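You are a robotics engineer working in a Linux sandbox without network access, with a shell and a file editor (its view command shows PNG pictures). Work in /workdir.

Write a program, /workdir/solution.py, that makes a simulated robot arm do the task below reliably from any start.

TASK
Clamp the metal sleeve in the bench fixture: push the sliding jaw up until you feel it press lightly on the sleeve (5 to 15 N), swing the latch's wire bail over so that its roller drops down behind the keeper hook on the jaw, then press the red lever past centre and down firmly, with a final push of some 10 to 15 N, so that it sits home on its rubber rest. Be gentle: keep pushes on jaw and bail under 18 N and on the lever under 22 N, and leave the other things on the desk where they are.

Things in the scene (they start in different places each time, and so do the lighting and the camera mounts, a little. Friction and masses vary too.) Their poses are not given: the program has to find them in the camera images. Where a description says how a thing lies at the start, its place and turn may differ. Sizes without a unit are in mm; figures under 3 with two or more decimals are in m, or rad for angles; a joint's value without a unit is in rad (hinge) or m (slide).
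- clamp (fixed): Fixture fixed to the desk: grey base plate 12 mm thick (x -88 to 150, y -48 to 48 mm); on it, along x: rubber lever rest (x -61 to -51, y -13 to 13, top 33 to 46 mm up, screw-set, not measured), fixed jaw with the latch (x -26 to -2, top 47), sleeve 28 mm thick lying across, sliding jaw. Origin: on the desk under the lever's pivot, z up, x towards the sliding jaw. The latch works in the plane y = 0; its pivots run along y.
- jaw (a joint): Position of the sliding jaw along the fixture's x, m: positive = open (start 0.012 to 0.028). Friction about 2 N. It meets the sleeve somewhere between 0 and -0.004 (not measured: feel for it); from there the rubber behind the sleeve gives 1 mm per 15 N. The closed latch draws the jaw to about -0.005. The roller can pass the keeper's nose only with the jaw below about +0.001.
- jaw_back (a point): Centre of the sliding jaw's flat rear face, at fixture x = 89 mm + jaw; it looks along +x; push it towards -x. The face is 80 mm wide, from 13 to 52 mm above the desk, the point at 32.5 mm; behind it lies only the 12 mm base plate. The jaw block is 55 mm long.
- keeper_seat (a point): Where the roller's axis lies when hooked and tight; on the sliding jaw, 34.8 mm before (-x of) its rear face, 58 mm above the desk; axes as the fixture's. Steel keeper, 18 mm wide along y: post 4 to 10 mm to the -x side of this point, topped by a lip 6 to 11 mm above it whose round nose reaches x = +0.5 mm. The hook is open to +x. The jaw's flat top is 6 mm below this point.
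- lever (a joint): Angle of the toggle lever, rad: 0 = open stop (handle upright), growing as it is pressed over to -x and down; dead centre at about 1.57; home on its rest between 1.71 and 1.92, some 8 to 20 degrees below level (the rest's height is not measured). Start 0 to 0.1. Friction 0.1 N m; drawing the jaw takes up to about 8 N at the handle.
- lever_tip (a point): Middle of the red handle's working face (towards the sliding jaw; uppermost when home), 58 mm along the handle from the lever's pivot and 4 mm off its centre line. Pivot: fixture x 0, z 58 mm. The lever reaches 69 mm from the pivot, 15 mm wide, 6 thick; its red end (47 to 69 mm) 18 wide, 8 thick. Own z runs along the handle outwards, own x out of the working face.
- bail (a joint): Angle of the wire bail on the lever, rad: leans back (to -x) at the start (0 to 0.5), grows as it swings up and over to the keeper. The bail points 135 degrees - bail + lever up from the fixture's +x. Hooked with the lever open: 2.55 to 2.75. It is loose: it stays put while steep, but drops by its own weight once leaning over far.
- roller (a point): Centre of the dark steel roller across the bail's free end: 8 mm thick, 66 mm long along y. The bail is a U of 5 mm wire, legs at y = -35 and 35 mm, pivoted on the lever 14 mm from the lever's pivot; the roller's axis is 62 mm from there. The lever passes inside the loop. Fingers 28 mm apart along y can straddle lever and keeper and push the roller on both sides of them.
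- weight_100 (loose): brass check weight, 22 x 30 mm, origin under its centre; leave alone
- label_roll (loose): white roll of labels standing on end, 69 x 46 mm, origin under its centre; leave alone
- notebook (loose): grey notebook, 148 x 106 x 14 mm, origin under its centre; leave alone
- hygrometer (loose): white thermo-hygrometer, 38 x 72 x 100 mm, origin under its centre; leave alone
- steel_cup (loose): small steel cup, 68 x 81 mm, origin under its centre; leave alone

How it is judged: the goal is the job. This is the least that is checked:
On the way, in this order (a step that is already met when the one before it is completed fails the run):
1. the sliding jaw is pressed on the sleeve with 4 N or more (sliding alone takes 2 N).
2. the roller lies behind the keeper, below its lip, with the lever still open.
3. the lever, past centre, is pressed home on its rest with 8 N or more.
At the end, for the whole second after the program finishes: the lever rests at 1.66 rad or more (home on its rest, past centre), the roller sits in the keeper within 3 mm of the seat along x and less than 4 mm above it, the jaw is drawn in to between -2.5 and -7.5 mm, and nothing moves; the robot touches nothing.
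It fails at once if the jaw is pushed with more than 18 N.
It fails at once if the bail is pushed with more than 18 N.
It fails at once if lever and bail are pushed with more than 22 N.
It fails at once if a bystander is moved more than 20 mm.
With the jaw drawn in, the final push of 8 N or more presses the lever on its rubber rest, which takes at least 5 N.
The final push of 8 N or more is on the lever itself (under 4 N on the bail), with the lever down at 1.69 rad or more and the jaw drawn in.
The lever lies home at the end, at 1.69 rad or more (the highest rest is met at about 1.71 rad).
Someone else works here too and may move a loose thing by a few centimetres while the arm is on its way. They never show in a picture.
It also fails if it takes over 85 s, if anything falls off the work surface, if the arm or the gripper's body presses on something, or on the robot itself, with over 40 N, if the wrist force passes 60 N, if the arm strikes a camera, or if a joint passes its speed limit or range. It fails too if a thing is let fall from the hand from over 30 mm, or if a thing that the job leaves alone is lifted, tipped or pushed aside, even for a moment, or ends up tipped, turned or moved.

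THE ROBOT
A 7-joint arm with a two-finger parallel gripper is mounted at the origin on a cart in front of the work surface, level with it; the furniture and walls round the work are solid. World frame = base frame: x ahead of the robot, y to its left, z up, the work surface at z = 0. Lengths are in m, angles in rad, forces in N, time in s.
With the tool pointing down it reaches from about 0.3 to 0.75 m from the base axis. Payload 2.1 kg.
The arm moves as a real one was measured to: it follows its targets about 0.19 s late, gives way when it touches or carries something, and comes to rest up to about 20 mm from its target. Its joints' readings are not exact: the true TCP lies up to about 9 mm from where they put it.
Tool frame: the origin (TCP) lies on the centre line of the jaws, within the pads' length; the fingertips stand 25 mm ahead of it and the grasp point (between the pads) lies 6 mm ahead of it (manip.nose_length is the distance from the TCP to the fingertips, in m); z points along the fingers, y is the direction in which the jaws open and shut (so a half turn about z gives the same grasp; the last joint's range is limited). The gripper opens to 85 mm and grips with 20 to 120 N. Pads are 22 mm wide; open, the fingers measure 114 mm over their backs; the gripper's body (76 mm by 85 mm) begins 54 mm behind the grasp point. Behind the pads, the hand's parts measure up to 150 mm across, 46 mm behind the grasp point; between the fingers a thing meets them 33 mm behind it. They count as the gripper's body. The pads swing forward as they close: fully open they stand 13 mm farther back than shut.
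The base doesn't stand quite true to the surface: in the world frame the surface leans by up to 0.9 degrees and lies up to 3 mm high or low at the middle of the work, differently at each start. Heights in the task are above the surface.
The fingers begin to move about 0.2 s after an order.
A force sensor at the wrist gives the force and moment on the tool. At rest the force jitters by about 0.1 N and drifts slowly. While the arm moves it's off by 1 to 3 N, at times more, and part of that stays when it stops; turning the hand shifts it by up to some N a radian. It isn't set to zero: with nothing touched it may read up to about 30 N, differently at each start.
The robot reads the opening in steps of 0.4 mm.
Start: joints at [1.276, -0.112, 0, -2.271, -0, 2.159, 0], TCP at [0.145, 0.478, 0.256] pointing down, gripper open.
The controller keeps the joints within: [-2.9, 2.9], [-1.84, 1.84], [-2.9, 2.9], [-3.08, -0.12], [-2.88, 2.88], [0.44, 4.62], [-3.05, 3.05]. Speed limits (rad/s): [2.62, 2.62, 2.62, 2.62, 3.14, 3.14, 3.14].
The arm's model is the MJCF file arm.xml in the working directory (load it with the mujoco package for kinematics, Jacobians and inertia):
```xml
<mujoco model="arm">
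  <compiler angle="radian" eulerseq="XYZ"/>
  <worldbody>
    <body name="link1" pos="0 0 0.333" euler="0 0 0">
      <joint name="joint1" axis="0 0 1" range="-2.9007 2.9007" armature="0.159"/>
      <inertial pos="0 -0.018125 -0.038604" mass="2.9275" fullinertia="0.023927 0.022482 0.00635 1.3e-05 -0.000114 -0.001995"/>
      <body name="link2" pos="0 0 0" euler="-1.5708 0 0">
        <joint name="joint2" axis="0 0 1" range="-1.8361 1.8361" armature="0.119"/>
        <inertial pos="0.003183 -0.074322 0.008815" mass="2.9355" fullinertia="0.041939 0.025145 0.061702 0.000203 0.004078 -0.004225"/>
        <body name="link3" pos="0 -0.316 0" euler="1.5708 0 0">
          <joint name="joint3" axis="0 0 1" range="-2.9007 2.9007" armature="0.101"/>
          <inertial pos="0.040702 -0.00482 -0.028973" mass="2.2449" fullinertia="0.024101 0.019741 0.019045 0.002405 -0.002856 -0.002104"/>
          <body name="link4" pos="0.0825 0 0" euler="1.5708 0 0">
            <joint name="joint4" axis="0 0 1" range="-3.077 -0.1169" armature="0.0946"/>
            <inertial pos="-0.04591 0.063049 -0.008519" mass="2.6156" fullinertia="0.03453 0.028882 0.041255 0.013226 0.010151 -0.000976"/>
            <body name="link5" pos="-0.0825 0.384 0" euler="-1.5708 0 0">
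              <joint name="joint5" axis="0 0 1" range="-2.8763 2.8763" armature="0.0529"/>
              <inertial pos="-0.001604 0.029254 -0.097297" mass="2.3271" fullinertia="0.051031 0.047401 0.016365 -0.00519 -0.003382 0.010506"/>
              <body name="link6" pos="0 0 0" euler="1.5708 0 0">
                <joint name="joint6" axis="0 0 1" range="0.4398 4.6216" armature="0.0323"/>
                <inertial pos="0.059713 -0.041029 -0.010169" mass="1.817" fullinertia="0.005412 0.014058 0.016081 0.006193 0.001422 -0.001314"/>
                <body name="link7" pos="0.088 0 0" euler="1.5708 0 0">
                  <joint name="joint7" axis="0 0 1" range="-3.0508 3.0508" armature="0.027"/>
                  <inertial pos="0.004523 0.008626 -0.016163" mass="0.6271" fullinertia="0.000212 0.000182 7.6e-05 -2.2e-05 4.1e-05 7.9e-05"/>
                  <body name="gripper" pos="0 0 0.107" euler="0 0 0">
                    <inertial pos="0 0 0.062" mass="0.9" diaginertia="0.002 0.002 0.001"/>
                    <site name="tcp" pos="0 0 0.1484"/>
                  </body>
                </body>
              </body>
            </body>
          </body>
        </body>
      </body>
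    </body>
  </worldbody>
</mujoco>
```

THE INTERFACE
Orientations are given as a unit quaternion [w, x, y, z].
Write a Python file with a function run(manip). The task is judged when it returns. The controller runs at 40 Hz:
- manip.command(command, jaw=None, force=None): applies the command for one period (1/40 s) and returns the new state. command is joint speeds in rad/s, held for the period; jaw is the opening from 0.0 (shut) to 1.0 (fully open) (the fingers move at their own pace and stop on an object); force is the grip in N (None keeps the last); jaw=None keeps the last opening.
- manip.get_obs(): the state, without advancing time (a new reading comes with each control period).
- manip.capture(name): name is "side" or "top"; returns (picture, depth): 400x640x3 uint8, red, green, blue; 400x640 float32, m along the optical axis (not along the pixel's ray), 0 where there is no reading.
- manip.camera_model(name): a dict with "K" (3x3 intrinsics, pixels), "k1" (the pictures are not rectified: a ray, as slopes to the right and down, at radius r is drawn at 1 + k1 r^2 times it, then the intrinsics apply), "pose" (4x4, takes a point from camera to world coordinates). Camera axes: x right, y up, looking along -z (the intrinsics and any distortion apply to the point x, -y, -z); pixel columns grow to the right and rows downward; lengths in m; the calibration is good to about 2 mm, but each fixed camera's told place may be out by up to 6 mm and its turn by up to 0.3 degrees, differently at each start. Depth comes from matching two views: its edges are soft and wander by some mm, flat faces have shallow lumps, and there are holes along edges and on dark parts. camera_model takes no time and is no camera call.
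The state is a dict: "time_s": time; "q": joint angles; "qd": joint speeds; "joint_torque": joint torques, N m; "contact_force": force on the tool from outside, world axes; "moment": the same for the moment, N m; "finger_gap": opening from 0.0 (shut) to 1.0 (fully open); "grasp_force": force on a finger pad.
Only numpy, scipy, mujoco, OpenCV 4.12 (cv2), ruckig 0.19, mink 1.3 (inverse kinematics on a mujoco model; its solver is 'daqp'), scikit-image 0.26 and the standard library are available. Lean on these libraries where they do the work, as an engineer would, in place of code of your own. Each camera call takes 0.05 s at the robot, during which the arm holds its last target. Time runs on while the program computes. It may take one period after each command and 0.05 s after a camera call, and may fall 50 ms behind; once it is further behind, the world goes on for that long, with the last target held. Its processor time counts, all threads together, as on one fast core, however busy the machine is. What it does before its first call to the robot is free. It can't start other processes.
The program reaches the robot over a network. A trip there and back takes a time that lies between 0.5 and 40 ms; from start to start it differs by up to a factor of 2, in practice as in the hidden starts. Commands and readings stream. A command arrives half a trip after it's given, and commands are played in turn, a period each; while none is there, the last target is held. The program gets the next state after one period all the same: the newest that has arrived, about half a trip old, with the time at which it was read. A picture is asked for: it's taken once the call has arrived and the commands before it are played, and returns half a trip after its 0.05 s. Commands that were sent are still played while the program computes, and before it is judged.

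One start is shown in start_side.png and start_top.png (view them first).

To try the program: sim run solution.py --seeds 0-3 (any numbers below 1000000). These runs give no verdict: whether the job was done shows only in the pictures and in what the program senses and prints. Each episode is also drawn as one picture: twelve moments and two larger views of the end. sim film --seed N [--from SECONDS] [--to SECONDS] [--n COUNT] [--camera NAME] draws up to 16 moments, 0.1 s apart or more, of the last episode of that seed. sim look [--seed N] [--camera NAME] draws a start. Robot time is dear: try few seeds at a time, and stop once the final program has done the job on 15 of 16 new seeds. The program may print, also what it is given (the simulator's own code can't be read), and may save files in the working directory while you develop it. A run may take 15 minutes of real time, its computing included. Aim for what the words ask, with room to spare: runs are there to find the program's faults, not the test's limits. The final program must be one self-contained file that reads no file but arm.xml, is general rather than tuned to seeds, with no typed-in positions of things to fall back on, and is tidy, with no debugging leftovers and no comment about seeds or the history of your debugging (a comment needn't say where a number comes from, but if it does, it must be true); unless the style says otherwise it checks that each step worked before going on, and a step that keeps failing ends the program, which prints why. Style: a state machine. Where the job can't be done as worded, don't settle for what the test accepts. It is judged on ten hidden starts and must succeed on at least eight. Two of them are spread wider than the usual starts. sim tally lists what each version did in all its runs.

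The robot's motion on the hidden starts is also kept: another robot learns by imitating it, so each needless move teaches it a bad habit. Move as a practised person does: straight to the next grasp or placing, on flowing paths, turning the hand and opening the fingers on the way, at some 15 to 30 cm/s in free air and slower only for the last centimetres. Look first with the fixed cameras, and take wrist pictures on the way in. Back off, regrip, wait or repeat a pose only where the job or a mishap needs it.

View /workdir/start_side.png

View /workdir/start_top.png

```bash
cd /workdir; ls -la; sim --help; sim run --help; sim look --help; sim film --help; nproc; python --version
```

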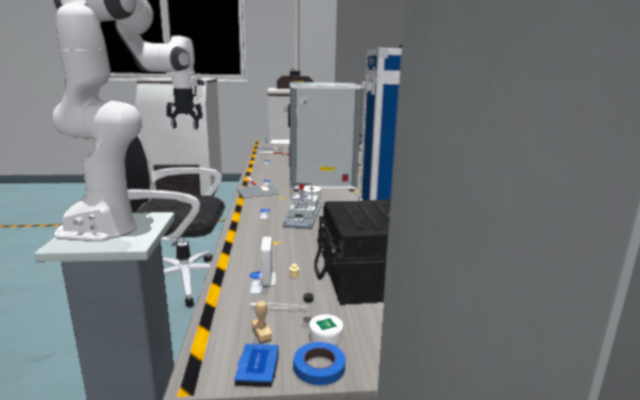

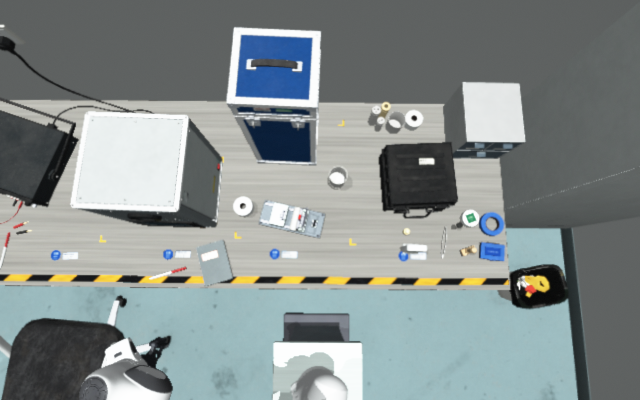

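```text
total 568
drwxr-xr-x  3 agent agent   4096 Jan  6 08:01 .
drwxr-xr-x 23 root  root    4096 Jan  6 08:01 ..
-rw-r--r--  1 agent agent   2519 Jan  1  1970 arm.xml
drwxr-xr-x  2 agent agent   4096 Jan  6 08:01 pics
-rw-r--r--  1 agent agent 289662 Jan  1  1970 start_side.png
-rw-r--r--  1 agent agent 273867 Jan  1  1970 start_top.png
usage: sim [-h] {run,look,film,tally} ...

positional arguments:
  {run,look,film,tally}

options:
  -h, --help            show this help message and exit
usage: sim run [-h] [--seeds SEEDS] [--film] program

positional arguments:
  program

options:
  -h, --help     show this help message and exit
  --seeds SEEDS
  --film
usage: sim look [-h] [--seed SEED] [--camera CAMERA]

options:
  -h, --help       show this help message and exit
  --seed SEED
  --camera CAMERA
usage: sim film [-h] [--seed SEED] [--from START] [--to STOP] [--n N]
                [--camera CAMERA]

options:
  -h, --help       show this help message and exit
  --seed SEED
  --from START
  --to STOP
  --n N
  --camera CAMERA
4
Python 3.13.15
```

```bash
cd /workdir; mkdir -p data; cat > grab.py <<'E'
import numpy as np, pickle, time, os
def run(manip):
    d={}
    d['obs']=manip.get_obs()
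    for n in ('top','side'):
        d[n+'_m']=manip.camera_model(n)
        d[n]=[manip.capture(n) for _ in range(3)]
    k=len(os.listdir('data'))
    pickle.dump(d,open(f'data/g{k}.pkl','wb'))
    print(k,d['obs'],d['top_m'],d['side_m'],manip.nose_length,[a for a in dir(manip) if a[0]!='_'])
E
sim run grab.py --seeds 0-7; ls data pics
```

```text
seed 0: ran (1.62 s)
  peaks (forces smoothed over 0.04 s; joint_speed as a share of its limit): {'wrist_N': 0.03, 'joint_speed': 0.0}
  printed:
    2 {'time_s': 0.0, 'q': array([ 1.27599332e+00, -1.11040427e-01,  1.27865698e-05, -2.27886821e+00,
           -2.09149185e-07,  2.15881234e+00,  1.26308053e-05]), 'qd': array([-0.00090147, -0.00041524, -0.00061111,  0.00016119,  0.00058276,
            0.00121685,  0.00035317]), 'joint_torque': array([ -0.09009285, -27.76304159,  -0.18645336,  23.94891401,
             0.65657542,   2.71296286,   0.07266649]), 'contact_force': array([  3.30999236,   6.12292235, -10.24065606]), 'moment': array([ 0.15977692, -0.20420087, -0.07198376]), 'grasp_force': 0.0, 'finger_gap': 0.9981147540983607} {'K': array([[375.03816007,   0.        , 318.03450544],
           [  0.        , 375.03816007, 196.12092068],
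           [  0.        ,   0.        ,   1.        ]]), 'k1': -0.021783091449260775, 'pose': array([[ 0.00259493,  0.98443448, -0.17573284,  0.42923694],
           [-0.99997856,  0.00149783, -0.00637539,  0.01813106],
           [-0.00601293,  0.17574561,  0.98441725,  1.39864419],
           [ 0.        ,  0.        ,  0.        ,  1.        ]])} {'K': array([[418.51828529,   0.        , 316.27885736],
           [  0.        , 418.51828529, 197.38180233],
           [  0.        ,   0.        ,   1.        ]]), 'k1': -0.011760043594203583, 'pose': array([[ 0.9937909 ,  0.05398464, -0.09728976,  0.51509832],
           [-0.10878576,  0.28792656, -0.9514536 , -1.24339831],
           [-0.02335158,  0.95612967,  0.29201156,  0.48957363],
           [ 0.        ,  0.        ,  0.        ,  1.        ]])} 0.025 ['PlanningError', 'camera_model', 'capture', 'command', 'get_obs', 'nose_length']
seed 1: ran (1.61 s)
  peaks (forces smoothed over 0.04 s; joint_speed as a share of its limit): {'wrist_N': 0.04, 'joint_speed': 0.0}
  printed:
    0 {'time_s': 0.0, 'q': array([ 1.27600124e+00, -1.11002228e-01,  1.48396958e-06, -2.27885317e+00,
            2.14151938e-06,  2.15883993e+00, -3.15709315e-06]), 'qd': array([-0.00080191, -0.00025042,  0.00105762,  0.00071161,  0.00075476,
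            0.00094868,  0.00052375]), 'joint_torque': array([ -0.33663478, -27.43025126,  -0.45311651,  24.07892521,
             0.67444045,   2.74548739,   0.07197913]), 'contact_force': array([ 0.84580714, -6.00748084, -2.64528707]), 'moment': array([-0.06716935,  0.01280568, -0.06443686]), 'grasp_force': 0.0, 'finger_gap': 0.9981147540983607} {'K': array([[375.03816007,   0.        , 318.03450544],
           [  0.        , 375.03816007, 196.12092068],
           [  0.        ,   0.        ,   1.        ]]), 'k1': -0.021783091449260775, 'pose': array([[-0.01904514,  0.99004205, -0.1394777 ,  0.44594602],
           [-0.99980671, -0.01817755,  0.00749169,  0.02026091],
           [ 0.00488172,  0.13959342,  0.99019687,  1.39382687],
           [ 0.        ,  0.        ,  0.        ,  1.        ]])} {'K': array([[418.51828529,   0.        , 316.27885736],
           [  0.        , 418.51828529, 197.38180233],
           [  0.        ,   0.        ,   1.        ]]), 'k1': -0.011760043594203583, 'pose': array([[ 0.99531951,  0.05311489, -0.08073334,  0.53903951],
           [-0.09381296,  0.33050555, -0.93913003, -1.23384629],
           [-0.02319897,  0.94230828,  0.33394149,  0.52282948],
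           [ 0.        ,  0.        ,  0.        ,  1.        ]])} 0.025 ['PlanningError', 'camera_model', 'capture', 'command', 'get_obs', 'nose_length']
seed 2: ran (1.61 s)
  peaks (forces smoothed over 0.04 s; joint_speed as a share of its limit): {'wrist_N': 0.04, 'joint_speed': 0.0}
  printed:
    3 {'time_s': 0.0, 'q': array([ 1.27601217e+00, -1.11039509e-01,  6.82324630e-06, -2.27887446e+00,
           -6.56435911e-06,  2.15883967e+00,  2.09591936e-06]), 'qd': array([ 4.51903569e-04,  3.36202375e-04,  3.99607521e-04, -4.15872323e-04,
            4.26196565e-04,  3.84838565e-04, -1.54152579e-05]), 'joint_torque': array([ -0.03001666, -27.83298176,  -0.13739852,  23.92302875,
             0.66081594,   2.70814777,   0.05393403]), 'contact_force': array([-0.24961527, -2.14919055, -8.83358105]), 'moment': array([ 0.0683622 ,  0.12818001, -0.03423282]), 'grasp_force': 0.0, 'finger_gap': 0.9981147540983607} {'K': array([[375.03816007,   0.        , 318.03450544],
           [  0.        , 375.03816007, 196.12092068],
           [  0.        ,   0.        ,   1.        ]]), 'k1': -0.021783091449260775, 'pose': array([[-0.02901719,  0.98429887, -0.17410843,  0.41117518],
           [-0.99941183, -0.03175351, -0.01295063, -0.00318129],
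           [-0.01827585,  0.17363023,  0.98464132,  1.41889786],
           [ 0.        ,  0.        ,  0.        ,  1.        ]])} {'K': array([[418.51828529,   0.        , 316.27885736],
           [  0.        , 418.51828529, 197.38180233],
           [  0.        ,   0.        ,   1.        ]]), 'k1': -0.011760043594203583, 'pose': array([[ 0.99488429,  0.0429502 , -0.09143598,  0.53629124],
           [-0.09993397,  0.28600666, -0.9530023 , -1.24461962],
           [-0.01478034,  0.95726458,  0.28883572,  0.5016604 ],
           [ 0.        ,  0.        ,  0.        ,  1.        ]])} 0.025 ['PlanningError', 'camera_model', 'capture', 'command', 'get_obs', 'nose_length']
seed 3: ran (1.61 s)
  peaks (forces smoothed over 0.04 s; joint_speed as a share of its limit): {'wrist_N': 0.05, 'joint_speed': 0.0}
  printed:
    1 {'time_s': 0.0, 'q': array([ 1.27598647e+00, -1.11033116e-01, -1.00430290e-05, -2.27886915e+00,
            1.29912469e-05,  2.15882859e+00,  4.50612276e-06]), 'qd': array([ 0.000101  ,  0.00034728, -0.00036719, -0.00063047, -0.00016907,
           -0.00041773,  0.00016117]), 'joint_torque': array([  0.35003422, -27.76646965,   0.26779789,  23.92671918,
             0.66608959,   2.72219763,   0.07521734]), 'contact_force': array([2.9418357 , 0.10658223, 0.50601332]), 'moment': array([ 0.00300254, -0.04279716, -0.02415601]), 'grasp_force': 0.0, 'finger_gap': 0.9981147540983607} {'K': array([[375.03816007,   0.        , 318.03450544],
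           [  0.        , 375.03816007, 196.12092068],
           [  0.        ,   0.        ,   1.        ]]), 'k1': -0.021783091449260775, 'pose': array([[-0.01225385,  0.98474611, -0.17356537,  0.40914292],
           [-0.99988259, -0.01366438, -0.00693419,  0.00506746],
           [-0.00920008,  0.17346002,  0.98479794,  1.40930556],
           [ 0.        ,  0.        ,  0.        ,  1.        ]])} {'K': array([[418.51828529,   0.        , 316.27885736],
           [  0.        , 418.51828529, 197.38180233],
           [  0.        ,   0.        ,   1.        ]]), 'k1': -0.011760043594203583, 'pose': array([[ 0.99383566, -0.00717168, -0.11063117,  0.50704232],
           [-0.10274233,  0.31531743, -0.94340815, -1.24397294],
           [ 0.04164976,  0.94895916,  0.31263687,  0.50245636],
           [ 0.        ,  0.        ,  0.        ,  1.        ]])} 0.025 ['PlanningError', 'camera_model', 'capture', 'command', 'get_obs', 'nose_length']
seed 4: ran (1.62 s)
  peaks (forces smoothed over 0.04 s; joint_speed as a share of its limit): {'wrist_N': 0.03, 'joint_speed': 0.0}
  printed:
    4 {'time_s': 0.0, 'q': array([ 1.27600333e+00, -1.10999790e-01,  4.51295769e-06, -2.27883839e+00,
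            4.05971372e-06,  2.15883552e+00, -1.30304296e-05]), 'qd': array([-0.00032754, -0.00010812, -0.00049093,  0.00053623,  0.00028338,
           -0.00034916,  0.00035545]), 'joint_torque': array([ -0.22700752, -27.44367911,  -0.3603136 ,  24.06842165,
             0.65709552,   2.76421198,   0.04908616]), 'contact_force': array([-7.4558536 , -0.73130912, -2.19336753]), 'moment': array([ 0.01068481,  0.22711578, -0.08013515]), 'grasp_force': 0.0, 'finger_gap': 0.9981147540983607} {'K': array([[375.03816007,   0.        , 318.03450544],
           [  0.        , 375.03816007, 196.12092068],
           [  0.        ,   0.        ,   1.        ]]), 'k1': -0.021783091449260775, 'pose': array([[-0.03249618,  0.98507189, -0.16904842,  0.44308739],
           [-0.99945177, -0.03095485,  0.01174584,  0.02100202],
           [ 0.00633763,  0.16933744,  0.98553775,  1.3927611 ],
           [ 0.        ,  0.        ,  0.        ,  1.        ]])} {'K': array([[418.51828529,   0.        , 316.27885736],
           [  0.        , 418.51828529, 197.38180233],
           [  0.        ,   0.        ,   1.        ]]), 'k1': -0.011760043594203583, 'pose': array([[ 0.99466555,  0.02049633, -0.10109571,  0.52621037],
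           [-0.1023964 ,  0.31463815, -0.94367251, -1.23161341],
           [ 0.01246675,  0.94899038,  0.31505848,  0.52846805],
           [ 0.        ,  0.        ,  0.        ,  1.        ]])} 0.025 ['PlanningError', 'camera_model', 'capture', 'command', 'get_obs', 'nose_length']
seed 5: ran (1.61 s)
  peaks (forces smoothed over 0.04 s; joint_speed as a share of its limit): {'wrist_N': 0.04, 'joint_speed': 0.0}
  printed:
    6 {'time_s': 0.0, 'q': array([ 1.27600526e+00, -1.11052048e-01,  2.30666105e-06, -2.27889102e+00,
            5.38682221e-06,  2.15881799e+00, -1.54037778e-05]), 'qd': array([-0.00048678, -0.00081126,  0.00026208,  0.00030823,  0.00045427,
           -0.00087997, -0.00075653]), 'joint_torque': array([ -0.10923283, -27.88953063,  -0.2200191 ,  23.88461789,
             0.64736694,   2.70072248,   0.08002514]), 'contact_force': array([ 1.30175139, -7.16562397, -1.4370303 ]), 'moment': array([-0.41304056, -0.13418177,  0.30673959]), 'grasp_force': 0.0, 'finger_gap': 0.9981147540983607} {'K': array([[375.03816007,   0.        , 318.03450544],
           [  0.        , 375.03816007, 196.12092068],
           [  0.        ,   0.        ,   1.        ]]), 'k1': -0.021783091449260775, 'pose': array([[-1.96372520e-02,  9.82937787e-01, -1.82887085e-01,
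             4.05655898e-01],
           [-9.99733052e-01, -2.15317880e-02, -8.37893027e-03,
            -7.62491828e-04],
           [-1.21738531e-02,  1.82673725e-01,  9.83098219e-01,
             1.41709379e+00],
           [ 0.00000000e+00,  0.00000000e+00,  0.00000000e+00,
             1.00000000e+00]])} {'K': array([[418.51828529,   0.        , 316.27885736],
           [  0.        , 418.51828529, 197.38180233],
           [  0.        ,   0.        ,   1.        ]]), 'k1': -0.011760043594203583, 'pose': array([[ 0.99650532,  0.04336005, -0.07139369,  0.54364602],
           [-0.08089039,  0.2877975 , -0.95426901, -1.25088321],
           [-0.02083023,  0.95670921,  0.29029915,  0.48931999],
           [ 0.        ,  0.        ,  0.        ,  1.        ]])} 0.025 ['PlanningError', 'camera_model', 'capture', 'command', 'get_obs', 'nose_length']
seed 6: ran (1.62 s)
  peaks (forces smoothed over 0.04 s; joint_speed as a share of its limit): {'wrist_N': 0.03, 'joint_speed': 0.0}
  printed:
    5 {'time_s': 0.0, 'q': array([ 1.27599281e+00, -1.11022135e-01,  1.95833445e-06, -2.27885759e+00,
           -9.20629849e-06,  2.15884140e+00, -1.41009674e-06]), 'qd': array([ 6.68997484e-05, -8.14379758e-04, -4.82529569e-04,  2.44498256e-04,
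            7.03582405e-05,  1.95512243e-04,  1.84943945e-05]), 'joint_torque': array([ -0.29754127, -27.52820014,  -0.43727466,  24.02769536,
             0.64305885,   2.74111071,   0.06002638]), 'contact_force': array([-3.09752094,  8.22389633,  0.89571946]), 'moment': array([0.21769753, 0.07428638, 0.07193036]), 'grasp_force': 0.0, 'finger_gap': 0.9981147540983607} {'K': array([[375.03816007,   0.        , 318.03450544],
           [  0.        , 375.03816007, 196.12092068],
           [  0.        ,   0.        ,   1.        ]]), 'k1': -0.021783091449260775, 'pose': array([[ 0.02359512,  0.98726656, -0.15731499,  0.4282362 ],
           [-0.99971455,  0.02271001, -0.00742171, -0.00492337],
           [-0.00375458,  0.1574452 ,  0.98752059,  1.4236522 ],
           [ 0.        ,  0.        ,  0.        ,  1.        ]])} {'K': array([[418.51828529,   0.        , 316.27885736],
           [  0.        , 418.51828529, 197.38180233],
           [  0.        ,   0.        ,   1.        ]]), 'k1': -0.011760043594203583, 'pose': array([[ 0.99488181,  0.03634134, -0.09428411,  0.52341092],
           [-0.10092541,  0.31191466, -0.94473452, -1.24569056],
           [-0.00492432,  0.94941485,  0.31398599,  0.52205428],
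           [ 0.        ,  0.        ,  0.        ,  1.        ]])} 0.025 ['PlanningError', 'camera_model', 'capture', 'command', 'get_obs', 'nose_length']
seed 7: ran (1.62 s)
  peaks (forces smoothed over 0.04 s; joint_speed as a share of its limit): {'wrist_N': 0.05, 'joint_speed': 0.0}
  printed:
    7 {'time_s': 0.0, 'q': array([ 1.27599536e+00, -1.11045771e-01,  3.12206474e-07, -2.27889616e+00,
            4.10471332e-06,  2.15881984e+00, -1.80546688e-06]), 'qd': array([-7.03649525e-05,  1.56467626e-04,  6.72909702e-04, -3.65210293e-04,
            3.67600032e-04,  6.07818304e-04, -4.62435561e-04]), 'joint_torque': array([  0.1064098 , -27.9195938 ,  -0.03733984,  23.91502872,
             0.65109843,   2.68182996,   0.07408056]), 'contact_force': array([ 1.74332145, -5.76155049,  0.60957025]), 'moment': array([-0.12987426, -0.0339694 ,  0.02050363]), 'grasp_force': 0.0, 'finger_gap': 0.9981147540983607} {'K': array([[375.03816007,   0.        , 318.03450544],
           [  0.        , 375.03816007, 196.12092068],
           [  0.        ,   0.        ,   1.        ]]), 'k1': -0.021783091449260775, 'pose': array([[-0.01571568,  0.98594477, -0.16633077,  0.42021318],
           [-0.99979588, -0.01338301,  0.01513591,  0.01113524],
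           [ 0.01269716,  0.16653469,  0.98595384,  1.38796747],
           [ 0.        ,  0.        ,  0.        ,  1.        ]])} {'K': array([[418.51828529,   0.        , 316.27885736],
           [  0.        , 418.51828529, 197.38180233],
           [  0.        ,   0.        ,   1.        ]]), 'k1': -0.011760043594203583, 'pose': array([[ 9.95444938e-01,  3.19646185e-04, -9.53376842e-02,
             5.13361936e-01],
           [-9.16488976e-02,  2.78700764e-01, -9.55994960e-01,
            -1.26418525e+00],
           [ 2.62651053e-02,  9.60377937e-01,  2.77460560e-01,
             4.76542010e-01],
           [ 0.00000000e+00,  0.00000000e+00,  0.00000000e+00,
             1.00000000e+00]])} 0.025 ['PlanningError', 'camera_model', 'capture', 'command', 'get_obs', 'nose_length']
8 run
data:
g0.pkl
g1.pkl
g2.pkl
g3.pkl
g4.pkl
g5.pkl
g6.pkl
g7.pkl

pics:
```

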